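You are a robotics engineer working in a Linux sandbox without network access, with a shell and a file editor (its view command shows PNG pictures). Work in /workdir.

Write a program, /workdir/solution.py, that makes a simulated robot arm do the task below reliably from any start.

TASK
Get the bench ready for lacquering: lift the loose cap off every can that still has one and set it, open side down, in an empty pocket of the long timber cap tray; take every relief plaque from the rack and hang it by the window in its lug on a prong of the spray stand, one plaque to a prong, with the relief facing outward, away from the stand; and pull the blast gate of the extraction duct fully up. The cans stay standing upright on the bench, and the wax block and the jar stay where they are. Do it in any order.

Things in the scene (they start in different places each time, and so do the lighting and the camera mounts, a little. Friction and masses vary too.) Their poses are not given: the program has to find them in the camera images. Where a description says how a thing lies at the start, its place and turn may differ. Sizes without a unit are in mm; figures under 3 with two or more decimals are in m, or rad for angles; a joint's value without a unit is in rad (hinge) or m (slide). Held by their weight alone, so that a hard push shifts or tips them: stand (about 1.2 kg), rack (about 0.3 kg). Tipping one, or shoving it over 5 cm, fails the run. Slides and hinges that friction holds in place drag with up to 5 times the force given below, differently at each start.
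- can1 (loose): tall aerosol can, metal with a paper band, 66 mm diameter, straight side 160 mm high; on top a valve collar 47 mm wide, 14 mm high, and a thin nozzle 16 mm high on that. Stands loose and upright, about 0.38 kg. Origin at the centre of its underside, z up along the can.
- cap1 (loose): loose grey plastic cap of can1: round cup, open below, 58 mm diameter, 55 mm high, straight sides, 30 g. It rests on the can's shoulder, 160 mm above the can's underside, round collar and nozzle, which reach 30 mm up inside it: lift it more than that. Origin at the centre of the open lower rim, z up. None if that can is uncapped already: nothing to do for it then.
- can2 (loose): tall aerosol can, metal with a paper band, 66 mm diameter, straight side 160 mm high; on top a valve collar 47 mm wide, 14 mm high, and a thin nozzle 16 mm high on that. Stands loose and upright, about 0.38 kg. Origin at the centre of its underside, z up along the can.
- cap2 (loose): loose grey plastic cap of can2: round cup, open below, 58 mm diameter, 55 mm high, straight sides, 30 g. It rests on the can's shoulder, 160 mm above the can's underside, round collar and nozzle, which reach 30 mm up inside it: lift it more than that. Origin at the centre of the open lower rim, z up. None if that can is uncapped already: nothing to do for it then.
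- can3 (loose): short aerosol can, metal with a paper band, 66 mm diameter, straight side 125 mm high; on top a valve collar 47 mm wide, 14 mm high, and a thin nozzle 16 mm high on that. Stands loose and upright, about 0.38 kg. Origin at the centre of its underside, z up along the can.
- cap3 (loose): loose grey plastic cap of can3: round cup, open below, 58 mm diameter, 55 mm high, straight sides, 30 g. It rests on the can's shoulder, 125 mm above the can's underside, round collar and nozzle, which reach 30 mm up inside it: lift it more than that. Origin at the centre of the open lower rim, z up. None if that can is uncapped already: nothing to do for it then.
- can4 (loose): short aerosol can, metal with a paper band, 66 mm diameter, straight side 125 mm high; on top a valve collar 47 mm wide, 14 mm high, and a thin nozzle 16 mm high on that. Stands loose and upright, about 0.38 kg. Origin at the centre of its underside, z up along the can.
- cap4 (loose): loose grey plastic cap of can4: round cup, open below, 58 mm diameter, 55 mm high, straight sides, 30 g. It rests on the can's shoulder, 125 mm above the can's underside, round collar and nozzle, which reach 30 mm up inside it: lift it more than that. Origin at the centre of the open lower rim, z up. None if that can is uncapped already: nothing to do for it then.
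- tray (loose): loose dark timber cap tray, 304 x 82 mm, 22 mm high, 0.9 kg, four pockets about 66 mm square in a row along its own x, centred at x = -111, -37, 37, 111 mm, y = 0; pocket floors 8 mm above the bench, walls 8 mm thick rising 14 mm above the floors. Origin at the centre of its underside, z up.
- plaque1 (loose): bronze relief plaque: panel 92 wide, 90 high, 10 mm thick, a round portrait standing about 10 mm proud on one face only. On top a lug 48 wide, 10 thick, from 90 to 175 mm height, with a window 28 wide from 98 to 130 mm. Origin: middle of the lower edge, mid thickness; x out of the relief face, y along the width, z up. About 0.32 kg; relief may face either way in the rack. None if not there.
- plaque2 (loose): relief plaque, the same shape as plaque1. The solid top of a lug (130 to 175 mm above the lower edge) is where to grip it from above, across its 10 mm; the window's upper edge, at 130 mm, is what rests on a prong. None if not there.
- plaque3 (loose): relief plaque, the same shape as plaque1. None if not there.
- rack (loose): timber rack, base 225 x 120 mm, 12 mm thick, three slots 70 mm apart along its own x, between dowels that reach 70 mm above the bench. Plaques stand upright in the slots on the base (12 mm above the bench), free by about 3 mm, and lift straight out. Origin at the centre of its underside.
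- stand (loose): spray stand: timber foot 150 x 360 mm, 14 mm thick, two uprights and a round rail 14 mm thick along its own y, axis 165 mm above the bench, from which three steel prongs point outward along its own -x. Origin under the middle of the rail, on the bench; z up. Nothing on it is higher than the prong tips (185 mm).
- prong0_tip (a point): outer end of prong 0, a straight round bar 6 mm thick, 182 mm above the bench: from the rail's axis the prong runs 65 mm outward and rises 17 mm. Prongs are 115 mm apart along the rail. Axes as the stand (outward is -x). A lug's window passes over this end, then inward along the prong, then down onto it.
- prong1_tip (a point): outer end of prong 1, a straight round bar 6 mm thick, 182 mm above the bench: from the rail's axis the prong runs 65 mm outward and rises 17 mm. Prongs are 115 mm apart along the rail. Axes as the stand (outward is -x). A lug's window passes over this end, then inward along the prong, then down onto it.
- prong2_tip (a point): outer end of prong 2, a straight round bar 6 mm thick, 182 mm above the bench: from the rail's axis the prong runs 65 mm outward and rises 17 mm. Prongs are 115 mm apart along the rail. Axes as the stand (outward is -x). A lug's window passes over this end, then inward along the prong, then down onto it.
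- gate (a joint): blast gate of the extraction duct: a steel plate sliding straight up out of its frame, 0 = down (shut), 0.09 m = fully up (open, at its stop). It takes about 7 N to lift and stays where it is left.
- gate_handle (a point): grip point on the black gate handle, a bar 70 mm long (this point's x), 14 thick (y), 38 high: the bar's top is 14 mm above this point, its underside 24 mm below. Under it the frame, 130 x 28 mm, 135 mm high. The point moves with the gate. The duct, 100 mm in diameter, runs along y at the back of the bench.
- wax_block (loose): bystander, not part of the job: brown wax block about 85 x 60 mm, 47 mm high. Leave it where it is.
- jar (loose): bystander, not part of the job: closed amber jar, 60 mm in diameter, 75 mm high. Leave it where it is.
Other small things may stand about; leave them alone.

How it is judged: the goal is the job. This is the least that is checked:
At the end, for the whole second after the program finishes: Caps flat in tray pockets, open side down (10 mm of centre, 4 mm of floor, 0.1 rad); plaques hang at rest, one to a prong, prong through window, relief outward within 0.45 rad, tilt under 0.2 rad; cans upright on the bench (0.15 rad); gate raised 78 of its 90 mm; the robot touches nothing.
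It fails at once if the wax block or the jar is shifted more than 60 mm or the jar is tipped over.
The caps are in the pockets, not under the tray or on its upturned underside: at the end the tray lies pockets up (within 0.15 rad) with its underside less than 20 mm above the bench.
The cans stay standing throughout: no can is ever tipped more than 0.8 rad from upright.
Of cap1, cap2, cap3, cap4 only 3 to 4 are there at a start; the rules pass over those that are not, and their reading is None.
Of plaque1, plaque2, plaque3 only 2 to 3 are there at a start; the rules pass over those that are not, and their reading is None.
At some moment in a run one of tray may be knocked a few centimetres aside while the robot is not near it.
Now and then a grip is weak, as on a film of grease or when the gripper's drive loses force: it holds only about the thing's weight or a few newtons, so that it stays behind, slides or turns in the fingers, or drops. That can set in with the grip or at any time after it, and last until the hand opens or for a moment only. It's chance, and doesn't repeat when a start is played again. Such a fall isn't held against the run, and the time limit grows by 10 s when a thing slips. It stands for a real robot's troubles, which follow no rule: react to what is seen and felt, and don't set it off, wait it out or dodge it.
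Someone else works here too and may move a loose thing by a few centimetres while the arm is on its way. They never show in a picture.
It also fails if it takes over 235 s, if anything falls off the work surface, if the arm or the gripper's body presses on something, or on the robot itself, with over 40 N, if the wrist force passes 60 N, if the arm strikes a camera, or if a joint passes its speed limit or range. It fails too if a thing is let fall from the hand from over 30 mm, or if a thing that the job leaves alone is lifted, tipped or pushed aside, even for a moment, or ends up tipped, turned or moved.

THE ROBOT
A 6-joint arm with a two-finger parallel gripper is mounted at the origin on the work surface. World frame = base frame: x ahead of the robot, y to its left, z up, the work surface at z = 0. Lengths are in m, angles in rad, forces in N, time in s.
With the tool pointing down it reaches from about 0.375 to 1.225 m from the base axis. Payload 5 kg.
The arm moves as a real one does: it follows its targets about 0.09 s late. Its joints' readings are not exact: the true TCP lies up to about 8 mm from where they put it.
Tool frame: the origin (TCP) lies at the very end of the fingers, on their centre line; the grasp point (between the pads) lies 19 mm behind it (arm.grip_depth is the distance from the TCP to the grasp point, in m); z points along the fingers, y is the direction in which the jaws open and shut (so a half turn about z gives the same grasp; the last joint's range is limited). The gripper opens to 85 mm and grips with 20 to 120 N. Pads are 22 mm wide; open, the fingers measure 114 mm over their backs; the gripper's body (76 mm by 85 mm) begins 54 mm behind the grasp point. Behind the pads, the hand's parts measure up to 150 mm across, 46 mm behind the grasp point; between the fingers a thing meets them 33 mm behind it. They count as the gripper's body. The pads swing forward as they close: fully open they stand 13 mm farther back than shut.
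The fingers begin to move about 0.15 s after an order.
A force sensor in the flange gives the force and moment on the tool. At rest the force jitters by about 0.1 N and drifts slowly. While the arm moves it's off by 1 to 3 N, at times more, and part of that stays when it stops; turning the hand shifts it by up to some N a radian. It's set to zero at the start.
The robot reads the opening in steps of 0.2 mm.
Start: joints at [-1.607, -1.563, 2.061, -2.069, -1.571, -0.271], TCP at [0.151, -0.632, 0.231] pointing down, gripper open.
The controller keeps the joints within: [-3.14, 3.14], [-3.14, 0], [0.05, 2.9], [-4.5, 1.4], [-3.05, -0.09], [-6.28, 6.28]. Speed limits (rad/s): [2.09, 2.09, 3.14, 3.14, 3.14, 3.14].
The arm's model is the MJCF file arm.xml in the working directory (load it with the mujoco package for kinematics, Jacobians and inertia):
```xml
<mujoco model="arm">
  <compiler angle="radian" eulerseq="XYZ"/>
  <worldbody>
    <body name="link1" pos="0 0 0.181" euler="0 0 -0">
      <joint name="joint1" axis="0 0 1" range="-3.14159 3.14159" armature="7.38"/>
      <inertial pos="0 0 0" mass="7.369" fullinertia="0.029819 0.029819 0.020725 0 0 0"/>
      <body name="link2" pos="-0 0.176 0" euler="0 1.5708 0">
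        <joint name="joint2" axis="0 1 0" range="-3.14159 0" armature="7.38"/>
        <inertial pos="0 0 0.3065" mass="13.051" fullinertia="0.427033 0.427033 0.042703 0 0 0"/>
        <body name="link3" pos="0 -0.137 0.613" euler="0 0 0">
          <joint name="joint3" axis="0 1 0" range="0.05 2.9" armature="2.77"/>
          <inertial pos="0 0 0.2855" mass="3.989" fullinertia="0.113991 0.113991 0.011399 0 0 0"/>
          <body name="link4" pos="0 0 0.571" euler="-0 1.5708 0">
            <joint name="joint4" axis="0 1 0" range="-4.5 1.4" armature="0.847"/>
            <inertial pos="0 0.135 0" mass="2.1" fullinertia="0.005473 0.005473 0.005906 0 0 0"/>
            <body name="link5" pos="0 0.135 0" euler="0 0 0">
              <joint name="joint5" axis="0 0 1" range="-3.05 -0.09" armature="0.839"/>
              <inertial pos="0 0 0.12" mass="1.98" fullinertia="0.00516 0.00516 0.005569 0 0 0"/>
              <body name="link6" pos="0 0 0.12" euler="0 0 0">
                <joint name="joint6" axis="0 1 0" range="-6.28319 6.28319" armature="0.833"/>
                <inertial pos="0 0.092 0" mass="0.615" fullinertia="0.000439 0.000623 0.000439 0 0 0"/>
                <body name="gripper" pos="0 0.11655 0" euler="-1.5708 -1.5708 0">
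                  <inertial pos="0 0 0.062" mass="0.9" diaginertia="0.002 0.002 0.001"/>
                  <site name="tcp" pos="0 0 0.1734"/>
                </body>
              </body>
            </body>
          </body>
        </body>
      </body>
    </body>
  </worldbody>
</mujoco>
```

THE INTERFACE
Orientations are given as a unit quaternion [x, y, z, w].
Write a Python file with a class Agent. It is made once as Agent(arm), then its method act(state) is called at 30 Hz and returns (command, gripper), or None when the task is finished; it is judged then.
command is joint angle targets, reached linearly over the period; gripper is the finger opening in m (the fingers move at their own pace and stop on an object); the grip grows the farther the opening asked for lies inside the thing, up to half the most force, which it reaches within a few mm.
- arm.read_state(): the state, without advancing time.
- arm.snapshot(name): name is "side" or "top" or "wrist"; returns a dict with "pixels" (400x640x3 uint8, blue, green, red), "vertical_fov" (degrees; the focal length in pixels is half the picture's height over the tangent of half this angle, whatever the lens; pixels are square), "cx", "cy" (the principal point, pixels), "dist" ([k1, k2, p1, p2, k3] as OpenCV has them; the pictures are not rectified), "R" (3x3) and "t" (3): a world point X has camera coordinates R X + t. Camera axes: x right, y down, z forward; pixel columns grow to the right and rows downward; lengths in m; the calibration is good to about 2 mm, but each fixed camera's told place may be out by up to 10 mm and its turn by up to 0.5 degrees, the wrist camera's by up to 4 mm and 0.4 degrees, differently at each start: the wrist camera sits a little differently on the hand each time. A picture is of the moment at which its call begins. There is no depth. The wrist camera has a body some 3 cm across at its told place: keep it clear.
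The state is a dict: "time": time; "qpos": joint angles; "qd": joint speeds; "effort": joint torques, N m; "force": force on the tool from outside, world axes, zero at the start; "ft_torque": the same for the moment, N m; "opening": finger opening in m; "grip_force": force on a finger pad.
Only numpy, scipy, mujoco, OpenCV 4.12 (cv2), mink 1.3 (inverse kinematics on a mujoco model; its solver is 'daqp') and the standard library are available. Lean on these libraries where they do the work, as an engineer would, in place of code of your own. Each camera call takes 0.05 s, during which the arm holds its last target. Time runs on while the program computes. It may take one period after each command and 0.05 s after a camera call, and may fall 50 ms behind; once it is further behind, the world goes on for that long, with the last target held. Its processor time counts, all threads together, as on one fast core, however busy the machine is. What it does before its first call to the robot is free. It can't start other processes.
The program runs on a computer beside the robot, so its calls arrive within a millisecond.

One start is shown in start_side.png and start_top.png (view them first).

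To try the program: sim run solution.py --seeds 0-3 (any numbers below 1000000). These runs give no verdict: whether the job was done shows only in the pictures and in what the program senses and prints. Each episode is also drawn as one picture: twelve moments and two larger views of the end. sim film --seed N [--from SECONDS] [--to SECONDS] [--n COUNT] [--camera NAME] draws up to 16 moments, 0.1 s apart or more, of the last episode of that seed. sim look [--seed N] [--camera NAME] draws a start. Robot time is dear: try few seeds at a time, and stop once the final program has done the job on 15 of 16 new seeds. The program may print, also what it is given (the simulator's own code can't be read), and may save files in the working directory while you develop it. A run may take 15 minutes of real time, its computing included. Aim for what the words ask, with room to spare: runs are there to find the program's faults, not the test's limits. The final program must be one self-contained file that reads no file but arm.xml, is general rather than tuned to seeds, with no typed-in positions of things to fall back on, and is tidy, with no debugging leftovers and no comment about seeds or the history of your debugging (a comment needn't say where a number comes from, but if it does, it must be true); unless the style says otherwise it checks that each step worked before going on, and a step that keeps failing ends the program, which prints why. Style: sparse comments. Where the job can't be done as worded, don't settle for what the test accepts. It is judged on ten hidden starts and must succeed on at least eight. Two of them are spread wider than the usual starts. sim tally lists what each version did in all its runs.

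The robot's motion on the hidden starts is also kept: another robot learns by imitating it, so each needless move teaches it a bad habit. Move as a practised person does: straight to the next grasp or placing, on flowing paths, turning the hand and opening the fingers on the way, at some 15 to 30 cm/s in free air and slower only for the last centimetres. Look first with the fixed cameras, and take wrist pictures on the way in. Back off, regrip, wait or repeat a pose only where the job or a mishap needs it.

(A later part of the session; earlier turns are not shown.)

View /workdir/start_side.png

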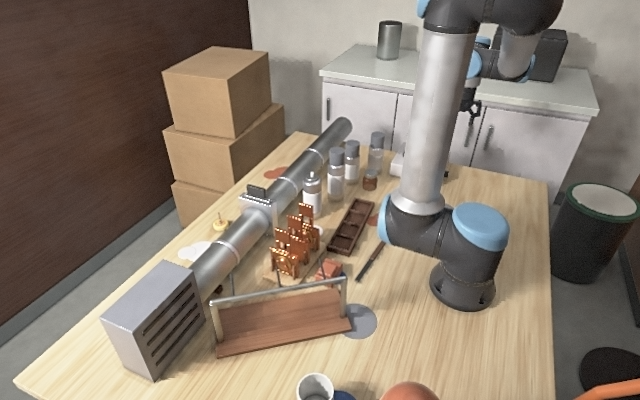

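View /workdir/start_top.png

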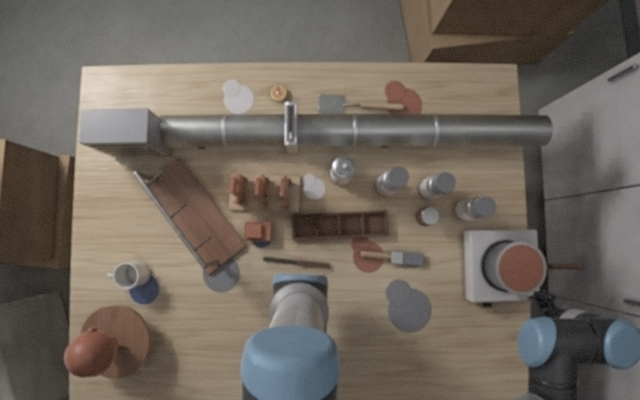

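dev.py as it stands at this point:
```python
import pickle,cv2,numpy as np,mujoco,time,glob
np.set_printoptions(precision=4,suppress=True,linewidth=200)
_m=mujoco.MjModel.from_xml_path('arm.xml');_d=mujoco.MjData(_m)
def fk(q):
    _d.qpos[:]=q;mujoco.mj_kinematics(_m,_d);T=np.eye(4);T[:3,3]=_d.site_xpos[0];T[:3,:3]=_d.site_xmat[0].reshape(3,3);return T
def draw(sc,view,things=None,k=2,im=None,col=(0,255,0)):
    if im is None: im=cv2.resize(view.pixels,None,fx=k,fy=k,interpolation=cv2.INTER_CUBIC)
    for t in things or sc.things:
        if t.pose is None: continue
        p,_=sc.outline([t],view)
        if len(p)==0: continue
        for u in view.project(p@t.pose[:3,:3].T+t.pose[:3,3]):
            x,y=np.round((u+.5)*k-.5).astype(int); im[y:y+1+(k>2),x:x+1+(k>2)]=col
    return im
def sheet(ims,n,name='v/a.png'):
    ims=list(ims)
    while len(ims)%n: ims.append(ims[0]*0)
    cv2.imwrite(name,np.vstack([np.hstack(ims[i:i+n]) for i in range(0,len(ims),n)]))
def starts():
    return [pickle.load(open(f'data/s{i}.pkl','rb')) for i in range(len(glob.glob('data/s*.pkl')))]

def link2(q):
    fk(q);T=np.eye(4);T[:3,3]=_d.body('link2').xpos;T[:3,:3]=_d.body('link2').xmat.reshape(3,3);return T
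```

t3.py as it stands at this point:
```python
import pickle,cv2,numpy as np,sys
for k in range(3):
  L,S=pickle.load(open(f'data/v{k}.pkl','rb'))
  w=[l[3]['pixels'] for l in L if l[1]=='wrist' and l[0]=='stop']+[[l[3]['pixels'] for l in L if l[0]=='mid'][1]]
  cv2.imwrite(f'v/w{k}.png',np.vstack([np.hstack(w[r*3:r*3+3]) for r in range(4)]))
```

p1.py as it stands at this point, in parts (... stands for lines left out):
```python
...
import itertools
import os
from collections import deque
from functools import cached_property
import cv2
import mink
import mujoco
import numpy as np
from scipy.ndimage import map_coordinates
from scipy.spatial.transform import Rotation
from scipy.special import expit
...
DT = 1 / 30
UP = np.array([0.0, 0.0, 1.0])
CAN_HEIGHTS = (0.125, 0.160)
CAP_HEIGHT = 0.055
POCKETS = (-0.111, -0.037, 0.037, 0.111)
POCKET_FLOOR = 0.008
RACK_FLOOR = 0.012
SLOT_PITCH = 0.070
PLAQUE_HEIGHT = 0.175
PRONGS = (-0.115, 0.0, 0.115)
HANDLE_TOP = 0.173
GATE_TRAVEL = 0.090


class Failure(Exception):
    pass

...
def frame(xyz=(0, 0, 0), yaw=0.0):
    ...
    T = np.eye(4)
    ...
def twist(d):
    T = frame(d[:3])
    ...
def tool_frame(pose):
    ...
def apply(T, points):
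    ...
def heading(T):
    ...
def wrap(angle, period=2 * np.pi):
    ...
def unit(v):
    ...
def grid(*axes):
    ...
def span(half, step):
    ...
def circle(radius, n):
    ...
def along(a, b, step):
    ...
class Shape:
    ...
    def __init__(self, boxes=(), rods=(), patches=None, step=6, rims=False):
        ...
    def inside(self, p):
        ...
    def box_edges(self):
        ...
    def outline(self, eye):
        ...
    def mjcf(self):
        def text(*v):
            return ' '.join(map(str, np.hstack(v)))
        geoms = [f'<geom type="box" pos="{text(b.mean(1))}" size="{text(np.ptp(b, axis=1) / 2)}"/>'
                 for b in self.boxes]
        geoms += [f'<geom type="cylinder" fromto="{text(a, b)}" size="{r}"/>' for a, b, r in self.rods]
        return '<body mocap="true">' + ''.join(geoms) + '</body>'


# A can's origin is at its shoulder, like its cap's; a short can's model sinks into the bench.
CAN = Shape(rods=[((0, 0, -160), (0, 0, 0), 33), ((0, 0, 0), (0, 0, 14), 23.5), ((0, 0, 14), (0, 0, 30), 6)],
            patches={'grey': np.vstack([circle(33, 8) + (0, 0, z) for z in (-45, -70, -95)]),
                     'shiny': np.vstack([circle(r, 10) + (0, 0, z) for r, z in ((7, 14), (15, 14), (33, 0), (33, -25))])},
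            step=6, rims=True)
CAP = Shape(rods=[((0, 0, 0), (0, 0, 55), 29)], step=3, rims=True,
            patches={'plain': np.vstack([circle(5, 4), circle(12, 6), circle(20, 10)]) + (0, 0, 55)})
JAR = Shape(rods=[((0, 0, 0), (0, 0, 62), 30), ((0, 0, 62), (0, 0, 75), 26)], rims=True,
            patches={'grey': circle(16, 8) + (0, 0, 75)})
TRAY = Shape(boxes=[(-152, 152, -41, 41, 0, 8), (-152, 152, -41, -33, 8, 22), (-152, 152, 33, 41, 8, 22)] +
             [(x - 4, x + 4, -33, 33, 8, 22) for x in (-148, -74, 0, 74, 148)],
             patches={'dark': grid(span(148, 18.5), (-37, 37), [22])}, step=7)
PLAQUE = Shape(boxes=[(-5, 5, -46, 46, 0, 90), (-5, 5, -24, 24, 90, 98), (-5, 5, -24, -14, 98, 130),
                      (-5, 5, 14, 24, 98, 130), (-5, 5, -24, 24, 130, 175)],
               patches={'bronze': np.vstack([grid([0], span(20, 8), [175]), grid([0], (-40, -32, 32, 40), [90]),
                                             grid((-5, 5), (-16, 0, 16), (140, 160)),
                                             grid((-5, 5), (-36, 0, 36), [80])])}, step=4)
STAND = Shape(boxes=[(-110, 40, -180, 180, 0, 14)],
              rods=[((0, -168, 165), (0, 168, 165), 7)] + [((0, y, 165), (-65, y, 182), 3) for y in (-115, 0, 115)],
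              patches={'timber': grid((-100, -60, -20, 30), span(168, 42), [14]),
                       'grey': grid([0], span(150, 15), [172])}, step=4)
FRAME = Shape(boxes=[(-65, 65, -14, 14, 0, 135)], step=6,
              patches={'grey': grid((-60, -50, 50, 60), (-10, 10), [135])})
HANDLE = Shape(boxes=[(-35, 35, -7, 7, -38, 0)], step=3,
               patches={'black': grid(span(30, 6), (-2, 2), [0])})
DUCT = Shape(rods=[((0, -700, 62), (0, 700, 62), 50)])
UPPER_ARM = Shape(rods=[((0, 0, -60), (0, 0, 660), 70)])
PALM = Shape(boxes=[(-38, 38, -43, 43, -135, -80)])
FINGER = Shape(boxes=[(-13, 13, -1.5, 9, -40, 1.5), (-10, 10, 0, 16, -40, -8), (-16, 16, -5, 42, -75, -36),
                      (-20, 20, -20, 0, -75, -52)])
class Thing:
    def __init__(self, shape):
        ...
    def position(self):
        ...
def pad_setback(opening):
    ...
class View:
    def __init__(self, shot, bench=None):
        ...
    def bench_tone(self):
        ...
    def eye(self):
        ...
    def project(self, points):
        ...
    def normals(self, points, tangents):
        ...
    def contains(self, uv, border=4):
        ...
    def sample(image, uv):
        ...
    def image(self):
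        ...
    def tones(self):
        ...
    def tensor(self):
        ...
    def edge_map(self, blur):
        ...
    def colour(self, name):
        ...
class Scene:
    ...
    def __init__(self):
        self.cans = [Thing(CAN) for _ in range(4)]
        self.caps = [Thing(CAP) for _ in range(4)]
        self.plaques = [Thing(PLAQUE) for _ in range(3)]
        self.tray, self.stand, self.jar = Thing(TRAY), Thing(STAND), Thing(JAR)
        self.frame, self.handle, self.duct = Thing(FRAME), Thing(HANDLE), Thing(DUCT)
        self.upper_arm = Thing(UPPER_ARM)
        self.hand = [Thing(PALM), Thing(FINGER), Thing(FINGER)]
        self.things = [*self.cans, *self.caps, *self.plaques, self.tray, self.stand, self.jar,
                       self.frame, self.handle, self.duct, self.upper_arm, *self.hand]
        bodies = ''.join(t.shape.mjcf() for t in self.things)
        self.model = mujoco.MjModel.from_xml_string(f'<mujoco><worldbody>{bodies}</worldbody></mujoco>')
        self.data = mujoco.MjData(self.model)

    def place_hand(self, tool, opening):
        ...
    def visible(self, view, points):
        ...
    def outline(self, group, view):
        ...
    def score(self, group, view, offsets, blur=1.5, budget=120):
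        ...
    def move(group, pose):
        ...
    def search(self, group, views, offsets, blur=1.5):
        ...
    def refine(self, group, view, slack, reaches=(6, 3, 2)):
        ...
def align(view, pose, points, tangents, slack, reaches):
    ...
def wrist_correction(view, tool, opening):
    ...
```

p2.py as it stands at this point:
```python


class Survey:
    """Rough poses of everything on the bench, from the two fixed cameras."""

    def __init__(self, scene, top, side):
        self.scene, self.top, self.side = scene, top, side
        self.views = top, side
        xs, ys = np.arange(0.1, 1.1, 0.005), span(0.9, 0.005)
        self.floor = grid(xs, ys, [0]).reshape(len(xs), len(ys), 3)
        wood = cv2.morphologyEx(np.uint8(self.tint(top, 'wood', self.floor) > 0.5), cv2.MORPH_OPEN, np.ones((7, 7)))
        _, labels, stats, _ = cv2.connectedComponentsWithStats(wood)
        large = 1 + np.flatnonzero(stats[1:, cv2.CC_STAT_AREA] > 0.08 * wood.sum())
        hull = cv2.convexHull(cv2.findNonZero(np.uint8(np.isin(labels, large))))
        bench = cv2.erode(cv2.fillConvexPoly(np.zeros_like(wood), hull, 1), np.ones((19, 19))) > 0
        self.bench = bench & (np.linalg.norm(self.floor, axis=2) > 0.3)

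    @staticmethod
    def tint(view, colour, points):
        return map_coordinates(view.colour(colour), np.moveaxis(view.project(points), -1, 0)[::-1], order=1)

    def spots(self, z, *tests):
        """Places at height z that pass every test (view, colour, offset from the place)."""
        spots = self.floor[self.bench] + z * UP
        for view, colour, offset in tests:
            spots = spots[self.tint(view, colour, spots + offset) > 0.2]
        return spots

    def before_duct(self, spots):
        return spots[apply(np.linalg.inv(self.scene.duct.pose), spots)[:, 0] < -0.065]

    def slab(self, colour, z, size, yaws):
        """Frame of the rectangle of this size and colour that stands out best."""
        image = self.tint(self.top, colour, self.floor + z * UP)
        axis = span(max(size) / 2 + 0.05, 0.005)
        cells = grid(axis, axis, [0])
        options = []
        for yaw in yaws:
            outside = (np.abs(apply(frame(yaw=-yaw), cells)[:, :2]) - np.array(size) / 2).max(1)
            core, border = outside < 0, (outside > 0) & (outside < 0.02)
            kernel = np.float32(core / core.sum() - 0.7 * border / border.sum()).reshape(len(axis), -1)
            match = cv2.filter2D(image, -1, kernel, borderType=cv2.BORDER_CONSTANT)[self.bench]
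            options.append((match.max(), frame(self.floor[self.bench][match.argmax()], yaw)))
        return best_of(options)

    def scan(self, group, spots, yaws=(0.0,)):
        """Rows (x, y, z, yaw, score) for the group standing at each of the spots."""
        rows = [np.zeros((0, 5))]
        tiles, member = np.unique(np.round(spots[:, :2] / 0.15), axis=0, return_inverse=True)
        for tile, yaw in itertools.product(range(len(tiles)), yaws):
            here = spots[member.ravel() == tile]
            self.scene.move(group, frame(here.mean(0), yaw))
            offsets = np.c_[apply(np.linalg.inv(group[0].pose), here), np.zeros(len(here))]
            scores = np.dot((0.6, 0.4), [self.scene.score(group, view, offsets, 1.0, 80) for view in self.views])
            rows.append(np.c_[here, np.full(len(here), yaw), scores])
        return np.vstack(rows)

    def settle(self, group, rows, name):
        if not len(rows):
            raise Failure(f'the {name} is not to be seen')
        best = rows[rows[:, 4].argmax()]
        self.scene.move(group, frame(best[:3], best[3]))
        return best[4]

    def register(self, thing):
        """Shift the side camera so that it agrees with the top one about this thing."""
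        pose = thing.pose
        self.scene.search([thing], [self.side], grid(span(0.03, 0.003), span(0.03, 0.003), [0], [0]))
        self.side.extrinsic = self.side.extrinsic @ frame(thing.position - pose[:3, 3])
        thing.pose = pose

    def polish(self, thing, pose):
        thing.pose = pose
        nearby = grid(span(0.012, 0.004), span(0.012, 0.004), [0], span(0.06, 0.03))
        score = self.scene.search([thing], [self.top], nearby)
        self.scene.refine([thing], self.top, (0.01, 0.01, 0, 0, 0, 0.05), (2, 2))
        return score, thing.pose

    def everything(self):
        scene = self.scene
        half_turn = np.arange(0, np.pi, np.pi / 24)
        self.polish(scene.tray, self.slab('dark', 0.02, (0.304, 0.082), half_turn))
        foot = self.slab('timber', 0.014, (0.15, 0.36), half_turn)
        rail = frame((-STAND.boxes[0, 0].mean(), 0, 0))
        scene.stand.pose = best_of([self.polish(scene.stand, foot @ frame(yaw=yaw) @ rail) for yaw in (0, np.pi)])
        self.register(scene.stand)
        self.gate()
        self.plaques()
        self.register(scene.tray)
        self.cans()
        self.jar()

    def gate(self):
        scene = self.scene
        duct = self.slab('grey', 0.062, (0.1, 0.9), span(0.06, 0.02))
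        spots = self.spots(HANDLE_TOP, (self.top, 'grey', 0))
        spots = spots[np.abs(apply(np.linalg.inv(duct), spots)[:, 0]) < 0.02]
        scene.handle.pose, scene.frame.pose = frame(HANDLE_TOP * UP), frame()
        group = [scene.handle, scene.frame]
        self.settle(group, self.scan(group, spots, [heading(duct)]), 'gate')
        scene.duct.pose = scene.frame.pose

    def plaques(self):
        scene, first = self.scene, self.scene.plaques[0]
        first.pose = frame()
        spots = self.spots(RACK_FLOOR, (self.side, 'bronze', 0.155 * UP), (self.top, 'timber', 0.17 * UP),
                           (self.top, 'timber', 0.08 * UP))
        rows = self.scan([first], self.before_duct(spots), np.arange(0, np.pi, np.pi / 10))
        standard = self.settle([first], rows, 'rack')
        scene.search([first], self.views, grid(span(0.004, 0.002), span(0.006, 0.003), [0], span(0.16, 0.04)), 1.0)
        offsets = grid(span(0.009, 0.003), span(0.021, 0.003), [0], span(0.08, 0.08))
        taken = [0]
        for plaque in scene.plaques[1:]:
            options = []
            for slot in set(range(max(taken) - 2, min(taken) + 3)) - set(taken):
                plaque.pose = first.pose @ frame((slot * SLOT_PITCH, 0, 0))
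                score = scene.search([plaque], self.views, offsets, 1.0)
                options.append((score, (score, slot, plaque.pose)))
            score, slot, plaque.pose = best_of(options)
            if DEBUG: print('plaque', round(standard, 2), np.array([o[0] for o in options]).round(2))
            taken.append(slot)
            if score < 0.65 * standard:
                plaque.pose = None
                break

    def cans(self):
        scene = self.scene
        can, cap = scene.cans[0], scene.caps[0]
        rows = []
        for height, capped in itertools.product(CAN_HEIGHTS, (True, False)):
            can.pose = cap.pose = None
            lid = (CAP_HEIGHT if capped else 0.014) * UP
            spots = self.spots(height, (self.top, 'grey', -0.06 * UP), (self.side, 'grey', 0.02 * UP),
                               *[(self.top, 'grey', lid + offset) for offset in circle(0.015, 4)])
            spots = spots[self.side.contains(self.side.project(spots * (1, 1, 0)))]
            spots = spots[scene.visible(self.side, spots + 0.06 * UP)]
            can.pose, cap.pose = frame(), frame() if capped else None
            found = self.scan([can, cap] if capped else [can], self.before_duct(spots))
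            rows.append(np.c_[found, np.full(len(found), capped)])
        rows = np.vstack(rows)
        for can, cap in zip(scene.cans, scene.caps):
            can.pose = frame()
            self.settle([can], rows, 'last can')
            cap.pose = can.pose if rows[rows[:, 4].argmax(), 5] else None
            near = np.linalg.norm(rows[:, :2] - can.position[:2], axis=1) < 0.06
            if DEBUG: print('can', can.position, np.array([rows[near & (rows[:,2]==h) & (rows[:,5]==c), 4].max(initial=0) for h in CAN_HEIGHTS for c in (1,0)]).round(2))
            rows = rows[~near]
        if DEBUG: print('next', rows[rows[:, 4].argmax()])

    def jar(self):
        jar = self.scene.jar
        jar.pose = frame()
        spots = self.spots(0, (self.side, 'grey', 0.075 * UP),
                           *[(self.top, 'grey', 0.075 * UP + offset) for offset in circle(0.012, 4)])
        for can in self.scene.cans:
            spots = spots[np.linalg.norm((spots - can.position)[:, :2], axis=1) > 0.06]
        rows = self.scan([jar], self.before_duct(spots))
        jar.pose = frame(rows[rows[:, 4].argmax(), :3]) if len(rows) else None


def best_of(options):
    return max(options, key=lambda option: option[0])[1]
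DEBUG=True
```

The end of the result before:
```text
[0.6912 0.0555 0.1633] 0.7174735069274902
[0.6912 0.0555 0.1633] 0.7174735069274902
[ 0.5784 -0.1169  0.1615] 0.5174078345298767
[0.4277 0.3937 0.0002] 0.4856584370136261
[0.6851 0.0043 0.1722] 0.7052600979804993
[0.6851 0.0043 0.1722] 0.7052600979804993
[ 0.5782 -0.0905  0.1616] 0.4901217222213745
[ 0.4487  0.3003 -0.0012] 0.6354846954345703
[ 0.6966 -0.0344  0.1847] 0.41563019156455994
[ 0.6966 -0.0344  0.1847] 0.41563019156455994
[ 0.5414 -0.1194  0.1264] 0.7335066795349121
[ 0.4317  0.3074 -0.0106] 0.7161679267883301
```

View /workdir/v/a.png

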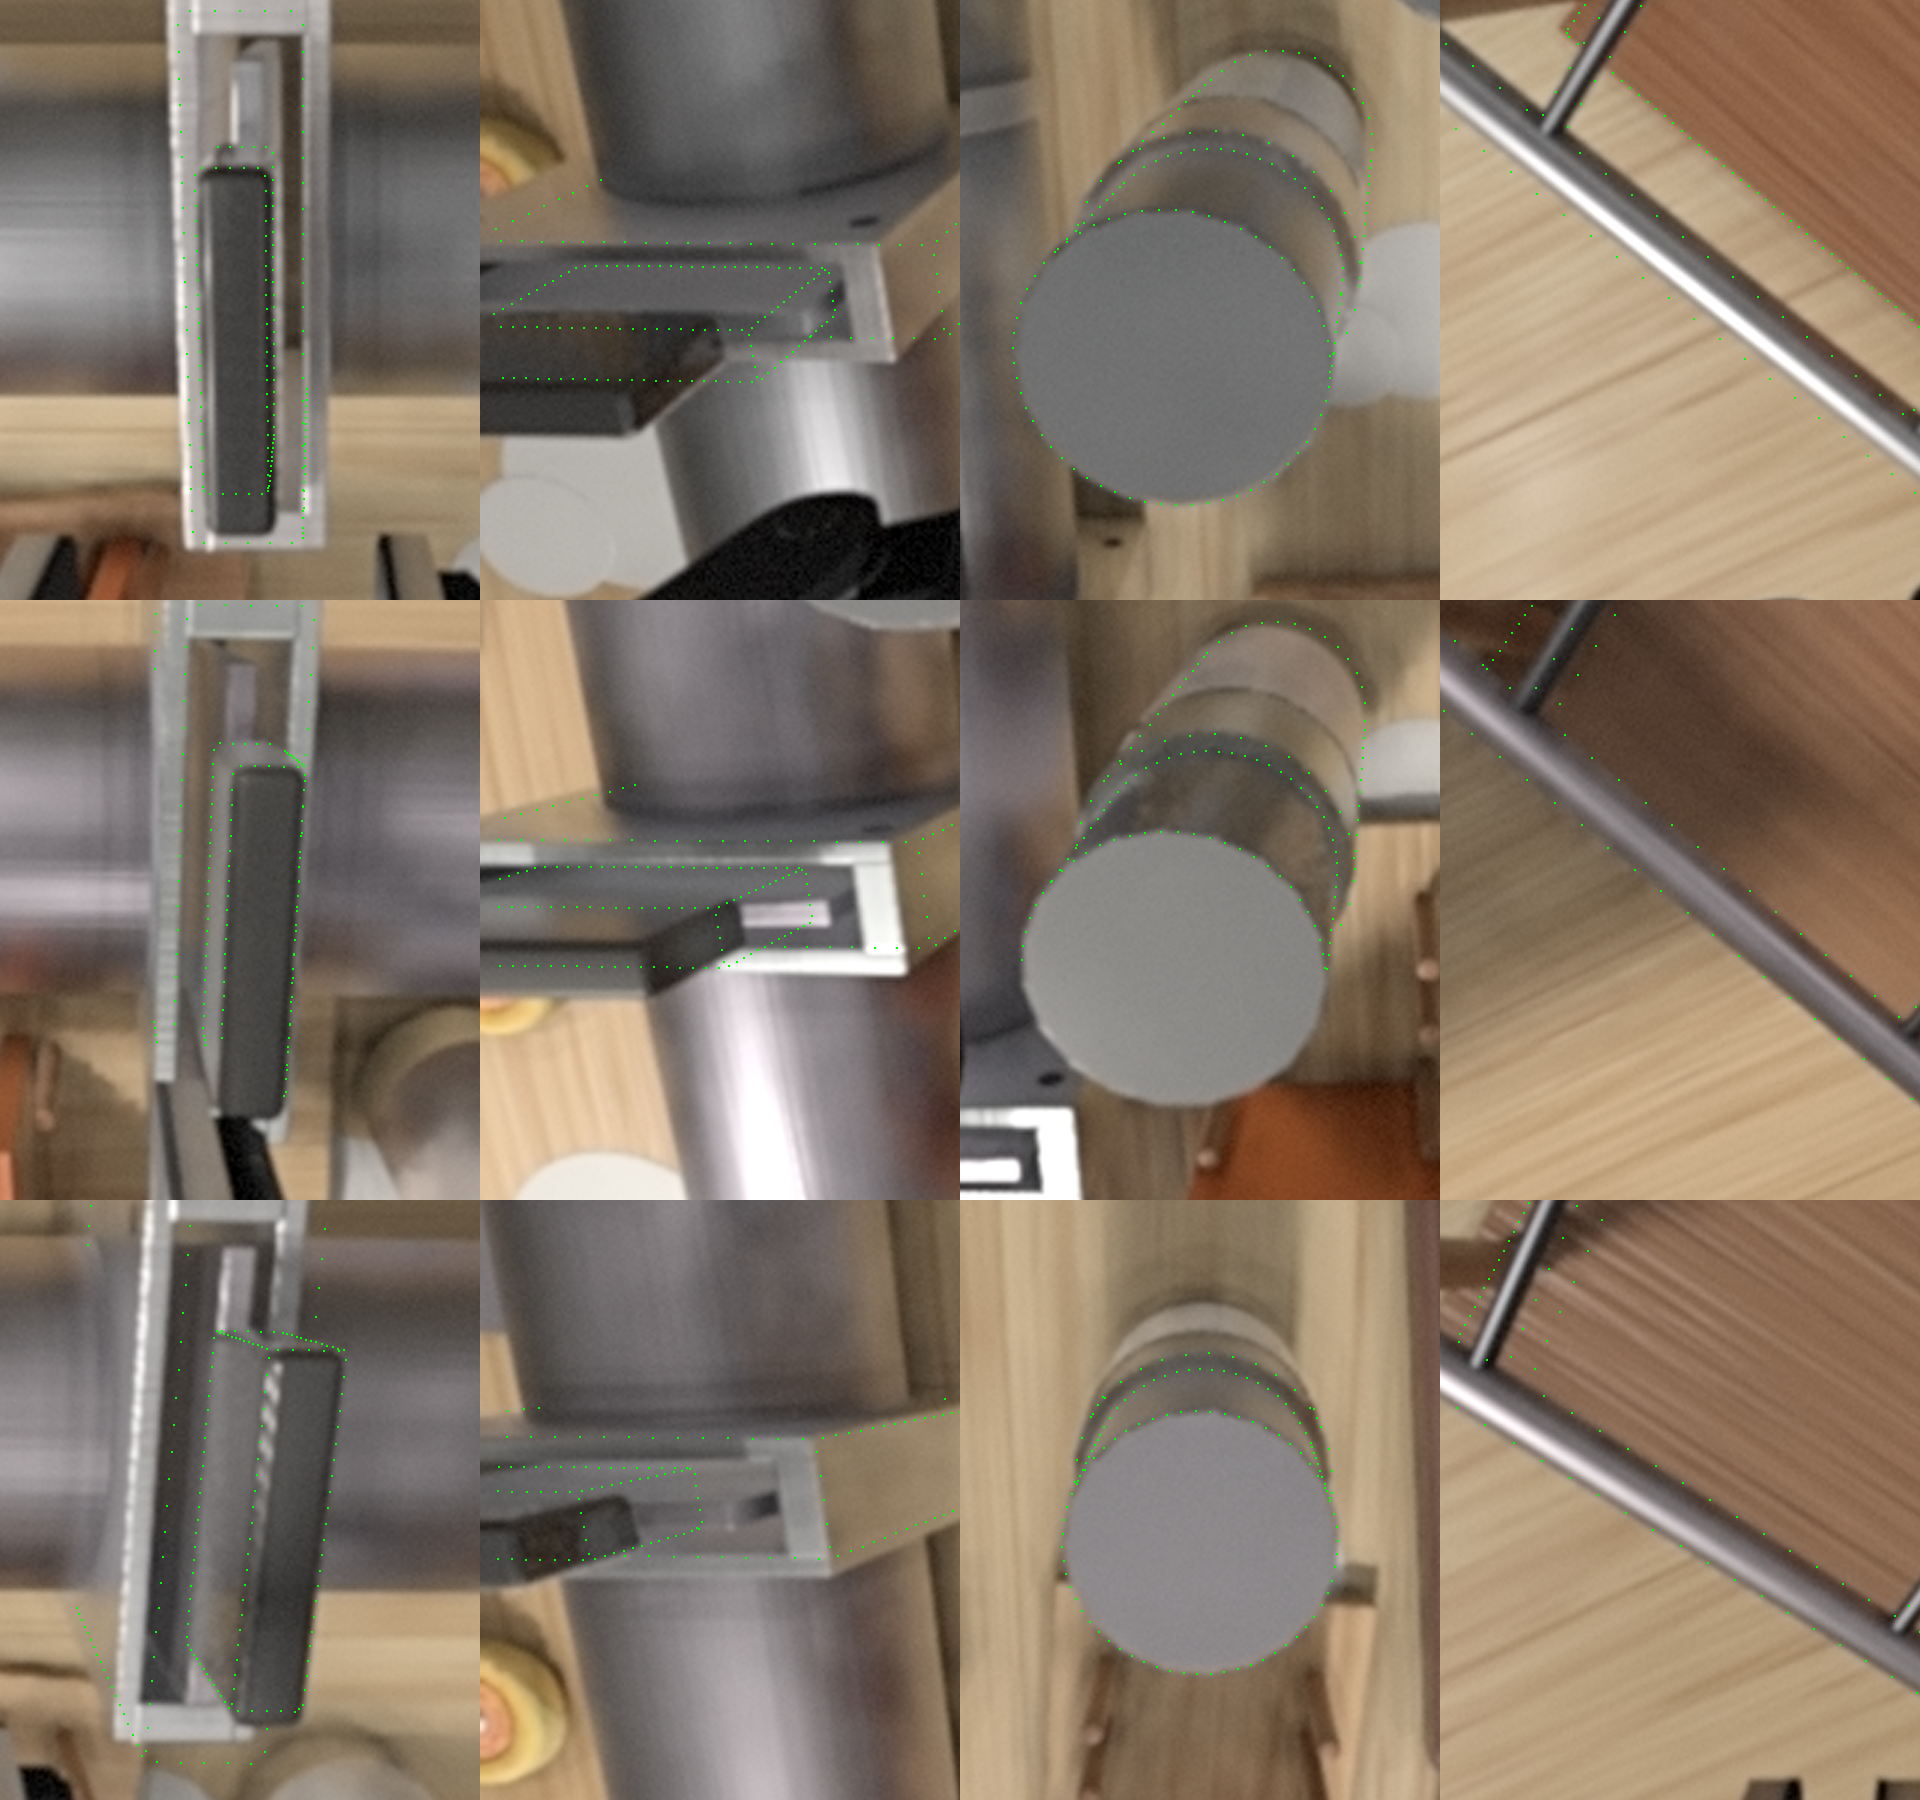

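```bash
cd /workdir; cat > t11.py <<'E'
from dev import *
import sys
src=open('p1.py').read()+open('p2.py').read()
exec(src)
DEBUG=False
ims=[]
RAIL=Shape(rods=[((0, -168, 165), (0, 168, 165), 7)] + [((0, y, 165), (-65, y, 182), 3) for y in (-115, 0, 115)],step=2)
FOOT=Shape(boxes=[(-110, 40, -180, 180, 0, 14)])
for k in range(3):
  L,S=pickle.load(open(f'data/v{k}.pkl','rb'))
  sc=Scene();sc.upper_arm.pose=link2(L[0][2]['qpos']);Survey(sc,View(L[0][3]),View(L[1][3])).everything()
  v=View(L[2][3]);bench=v.bench;T=fk(L[2][2]['qpos']);C,q=wrist_correction(v,T,.0855)
  def V(j):
    tag,n,st,c=L[3+j]
    v=View(c,bench);T=fk(st['qpos']);v.extrinsic=v.extrinsic@T@C@np.linalg.inv(T);return v
  vs=[V(j) for j in (17,40,41,20)]
  fr=sc.frame.pose;sc.frame.pose=None;sc.duct.pose=None
  sc.search([sc.handle],vs,grid(span(.02,.002),span(.02,.002),span(.02,.002),[0]),1.5)
  s=sc.search([sc.handle],vs,grid(span(.002,.001),span(.002,.001),span(.003,.001),span(.04,.02)),1)
  print('handle',sc.handle.position,heading(sc.handle.pose),s)
  hp=sc.handle.pose;sc.handle.pose=None
  for w,l in ((14,65),(16,65),(17,65),(16,63)):
    t=Thing(Shape(boxes=[(-l,l,-w,w,0,135)],step=3));t.pose=hp@frame((0,0,-hp[2,3]));sc.frame.pose=None
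    s=sc.search([t],vs,grid(span(.006,.001),span(.006,.001),span(.01,.002),[0]),1);print('  frame',w,l,t.position,s)
  vs=[V(j) for j in (25,32,33,36,37)]
  r=Thing(RAIL);r.pose=sc.stand.pose;sc.stand.pose=None
  sc.search([r],vs,grid(span(.016,.002),span(.016,.002),span(.008,.002),span(.03,.015)),1.5)
  s=sc.search([r],vs,grid(span(.002,.001),span(.002,.001),span(.003,.001),span(.01,.005)),1);print('rail',r.position,heading(r.pose),s)
  f=Thing(FOOT);f.pose=r.pose
  s=sc.search([f],vs,grid(span(.012,.001),span(.006,.001),span(.008,.002),[0]),1);print('foot',(np.linalg.inv(r.pose)@f.pose)[:3,3],s)
  for v in vs[1:4]:
    p0=r.pose;q=sc.refine([r],v,(.01,.01,.004,0,0,.05));print('   ',r.position,q);r.pose=p0
    ims.append(draw(sc,v,[r,f],k=1))
sheet(ims,3)
E
python t11.py
```

View /workdir/v/a.png

```text
handle [0.697 0.053 0.195] 0.0 0.9014985476126794
  frame 14 65 [0.697 0.05  0.006] 0.2335460543737779
  frame 16 65 [0.697 0.051 0.01 ] 0.2779883319150215
  frame 17 65 [0.698 0.052 0.006] 0.2807991336722566
  frame 16 63 [0.697 0.051 0.01 ] 0.2640594635709954
rail [0.4279 0.3875 0.004 ] 1.9599380828617559 0.4639290753135602
foot [ 0.006 -0.004 -0.004] 0.39642743006683656
    [0.4275 0.3857 0.0057] 0.5673484802246094
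    [0.428  0.387  0.0037] 0.4555554986000061
    [0.4289 0.3878 0.003 ] 0.397533118724823
handle [0.683 0.004 0.169] -0.02 0.8001907155578029
  frame 14 65 [0.687  0.0049 0.008 ] 0.28539938899512524
  frame 16 65 [0.688  0.0049 0.004 ] 0.2512801978997954
  frame 17 65 [0.689  0.0059 0.004 ] 0.23931841960021286
  frame 16 63 [0.689  0.0059 0.002 ] 0.24648339304087769
rail [0.4502 0.2994 0.005 ] 1.991289389650318 0.5394095554526859
foot [ 0.004 -0.002  0.008] 0.4036494711077224
    [0.4501 0.2993 0.0047] 0.5754865407943726
    [0.4498 0.2992 0.0048] 0.7828938364982605
    [0.4494 0.2994 0.0041] 0.7622467279434204
handle [ 0.693 -0.041  0.167] 0.0 0.5206648820196059
  frame 14 65 [ 0.699 -0.035  0.002] 0.16036057169998702
  frame 16 65 [ 0.699 -0.035  0.004] 0.16021970478081984
  frame 17 65 [ 0.699 -0.035  0.006] 0.13933604000147531
  frame 16 63 [ 0.69  -0.035  0.004] 0.15049399458839655
rail [0.4376 0.3053 0.005 ] 2.120493224341407 0.5616402567294138
foot [ 0.006 -0.005  0.   ] 0.4636893891779531
    [0.4372 0.3045 0.0058] 0.6402943730354309
    [0.4369 0.3056 0.0038] 0.8259764313697815
    [0.4363 0.3055 0.0029] 0.8368592262268066
```

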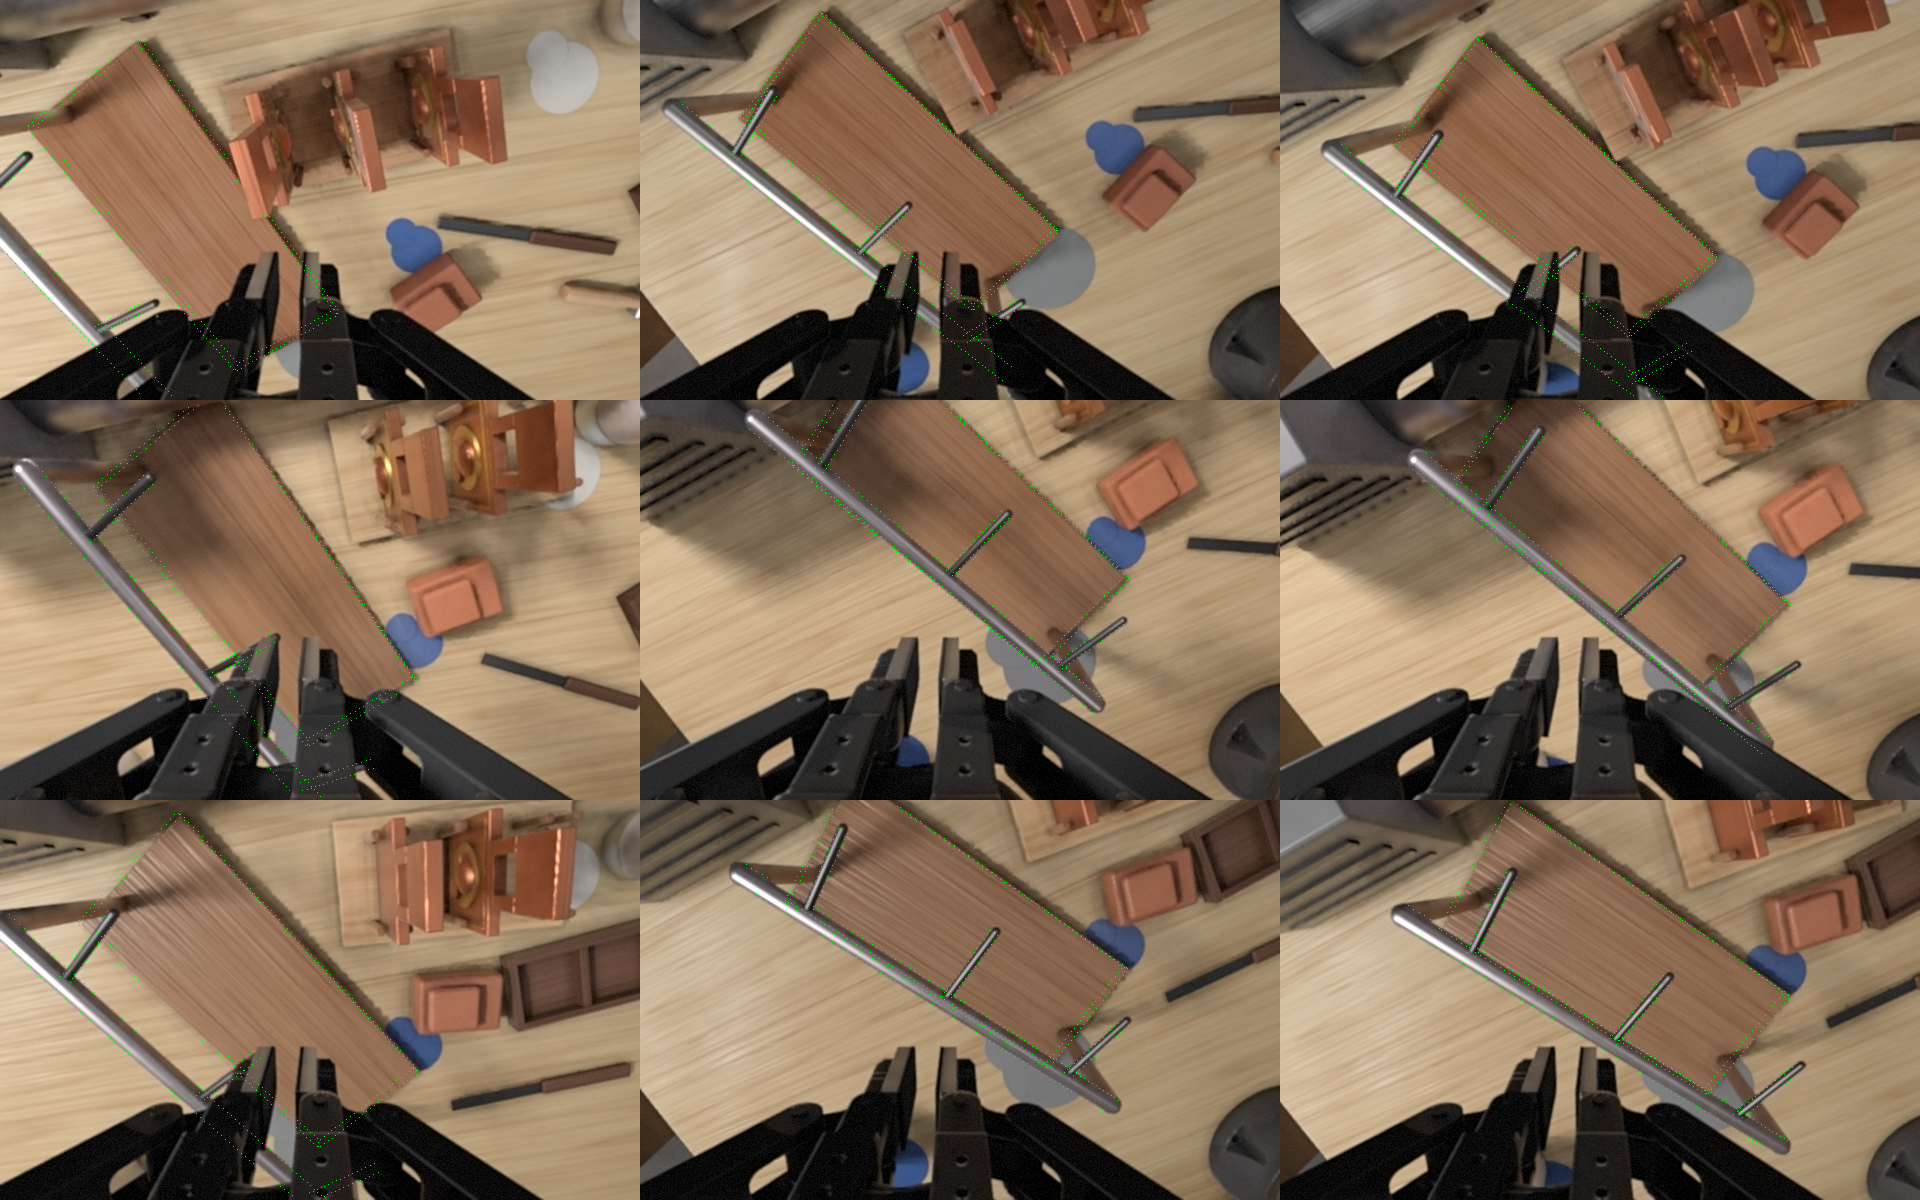

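```bash
cd /workdir; python - <<'E'
s=open('p1.py').read()
s=s.replace("HANDLE_TOP = 0.173","HANDLE_TOP = 0.190")
a=s.index("STAND = Shape");b=s.index("FRAME = Shape")
s=s[:a]+"""FOOT = Shape(boxes=[(-105, 45, -180, 180, 0, 14)], step=10,
             patches={'timber': grid((-95, -55, -15, 35), span(168, 42), [14])})
RAIL = Shape(rods=[((0, -168, 165), (0, 168, 165), 7)] + [((0, y, 165), (-65, y, 182), 3) for y in (-115, 0, 115)],
             patches={'grey': grid([0], span(150, 15), [172])}, step=2)
"""+s[b:]
s=s.replace("""        self.tray, self.stand, self.jar = Thing(TRAY), Thing(STAND), Thing(JAR)
""","""        self.tray, self.jar = Thing(TRAY), Thing(JAR)
        self.rail, self.foot = Thing(RAIL), Thing(FOOT)
""").replace("self.tray, self.stand, self.jar,","self.tray, self.jar, self.rail, self.foot,")
s=s.replace("FRAME = Shape(boxes=[(-65, 65, -14, 14, 0, 135)]","FRAME = Shape(boxes=[(-65, 65, -15, 15, 0, 135)]")
open('p1.py','w').write(s)
s=open('p2.py').read()
a=s.index("    def register");b=s.index("    def gate")
s=s[:a]+'''    def register(self, group):
        """Shift the side camera so that it agrees with the top one about this group."""
        pose = group[0].pose
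        self.scene.search(group, [self.side], grid(span(0.03, 0.003), span(0.03, 0.003), [0], [0]))
        self.side.extrinsic = self.side.extrinsic @ frame(group[0].position - pose[:3, 3])
        self.scene.move(group, pose)

    def polish(self, group, pose):
        for thing in group:
            thing.pose = pose
        nearby = grid(span(0.012, 0.004), span(0.012, 0.004), [0], span(0.06, 0.03))
        score = self.scene.search(group, [self.top], nearby)
        self.scene.refine(group, self.top, (0.01, 0.01, 0, 0, 0, 0.05), (2, 2))
        return score, group[0].pose

    def everything(self):
        scene = self.scene
        half_turn = np.arange(0, np.pi, np.pi / 24)
        self.polish([scene.tray], self.slab('dark', 0.02, (0.304, 0.082), half_turn))
        foot = self.slab('timber', 0.014, (0.15, 0.36), half_turn)
        stand, origin = [scene.rail, scene.foot], frame((-FOOT.boxes[0, 0].mean(), 0, 0))
        scene.move(stand, best_of([self.polish(stand, foot @ frame(yaw=yaw) @ origin) for yaw in (0, np.pi)]))
        self.register(stand)
        self.gate()
        self.plaques()
        self.register([scene.tray])
        self.cans()
        self.jar()

'''+s[b:]
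open('p2.py','w').write(s)
E
cat > t11.py <<'E'
from dev import *
exec(open('p1.py').read()+open('p2.py').read())
DEBUG=False
ims=[]
for k in range(3):
  L,S=pickle.load(open(f'data/v{k}.pkl','rb'))
  sc=Scene();sc.upper_arm.pose=link2(L[0][2]['qpos']);Survey(sc,View(L[0][3]),View(L[1][3])).everything()
  v=View(L[2][3]);bench=v.bench;T=fk(L[2][2]['qpos']);C,q=wrist_correction(v,T,.0855)
  def V(j):
    tag,n,st,c=L[3+j]
    v=View(c,bench);T=fk(st['qpos']);v.extrinsic=v.extrinsic@T@C@np.linalg.inv(T);return v
  vs=[V(j) for j in (17,40,41)]
  print(sc.handle.position)
  for g in ([sc.handle],[sc.frame]):
    sc.search(g,vs,grid(span(.012,.002),span(.012,.002),span(.004,.002)+.003,[0]),1.5)
    s=sc.search(g,vs,grid(span(.002,.001),span(.002,.001),span(.003,.001),span(.02,.02)),1)
    print(g[0].position,heading(g[0].pose),s)
  for v in vs:
    u=v.project(sc.handle.position-.04*UP);x,y=(np.clip(u,(107,100),(533,300))*3).astype(int)
    ims.append(draw(sc,v,[sc.handle,sc.frame],k=3)[y-300:y+300,x-320:x+320])
sheet(ims,3)
E
python t11.py
```

View /workdir/v/a.png

```text
[0.7   0.055 0.19 ]
[0.697 0.053 0.195] -0.02 0.9479248608393126
[0.697 0.05  0.006] 0.0 0.9321738142798638
[0.685 0.005 0.19 ]
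[0.689 0.006 0.193] 0.02 0.7754759093847475
[0.687 0.004 0.006] 0.0 0.9102496364963262
[ 0.695 -0.035  0.19 ]
[ 0.7   -0.03   0.198] 0.02 0.5318658705903766
[ 0.699 -0.033  0.006] 0.0 0.9221968976109173
```

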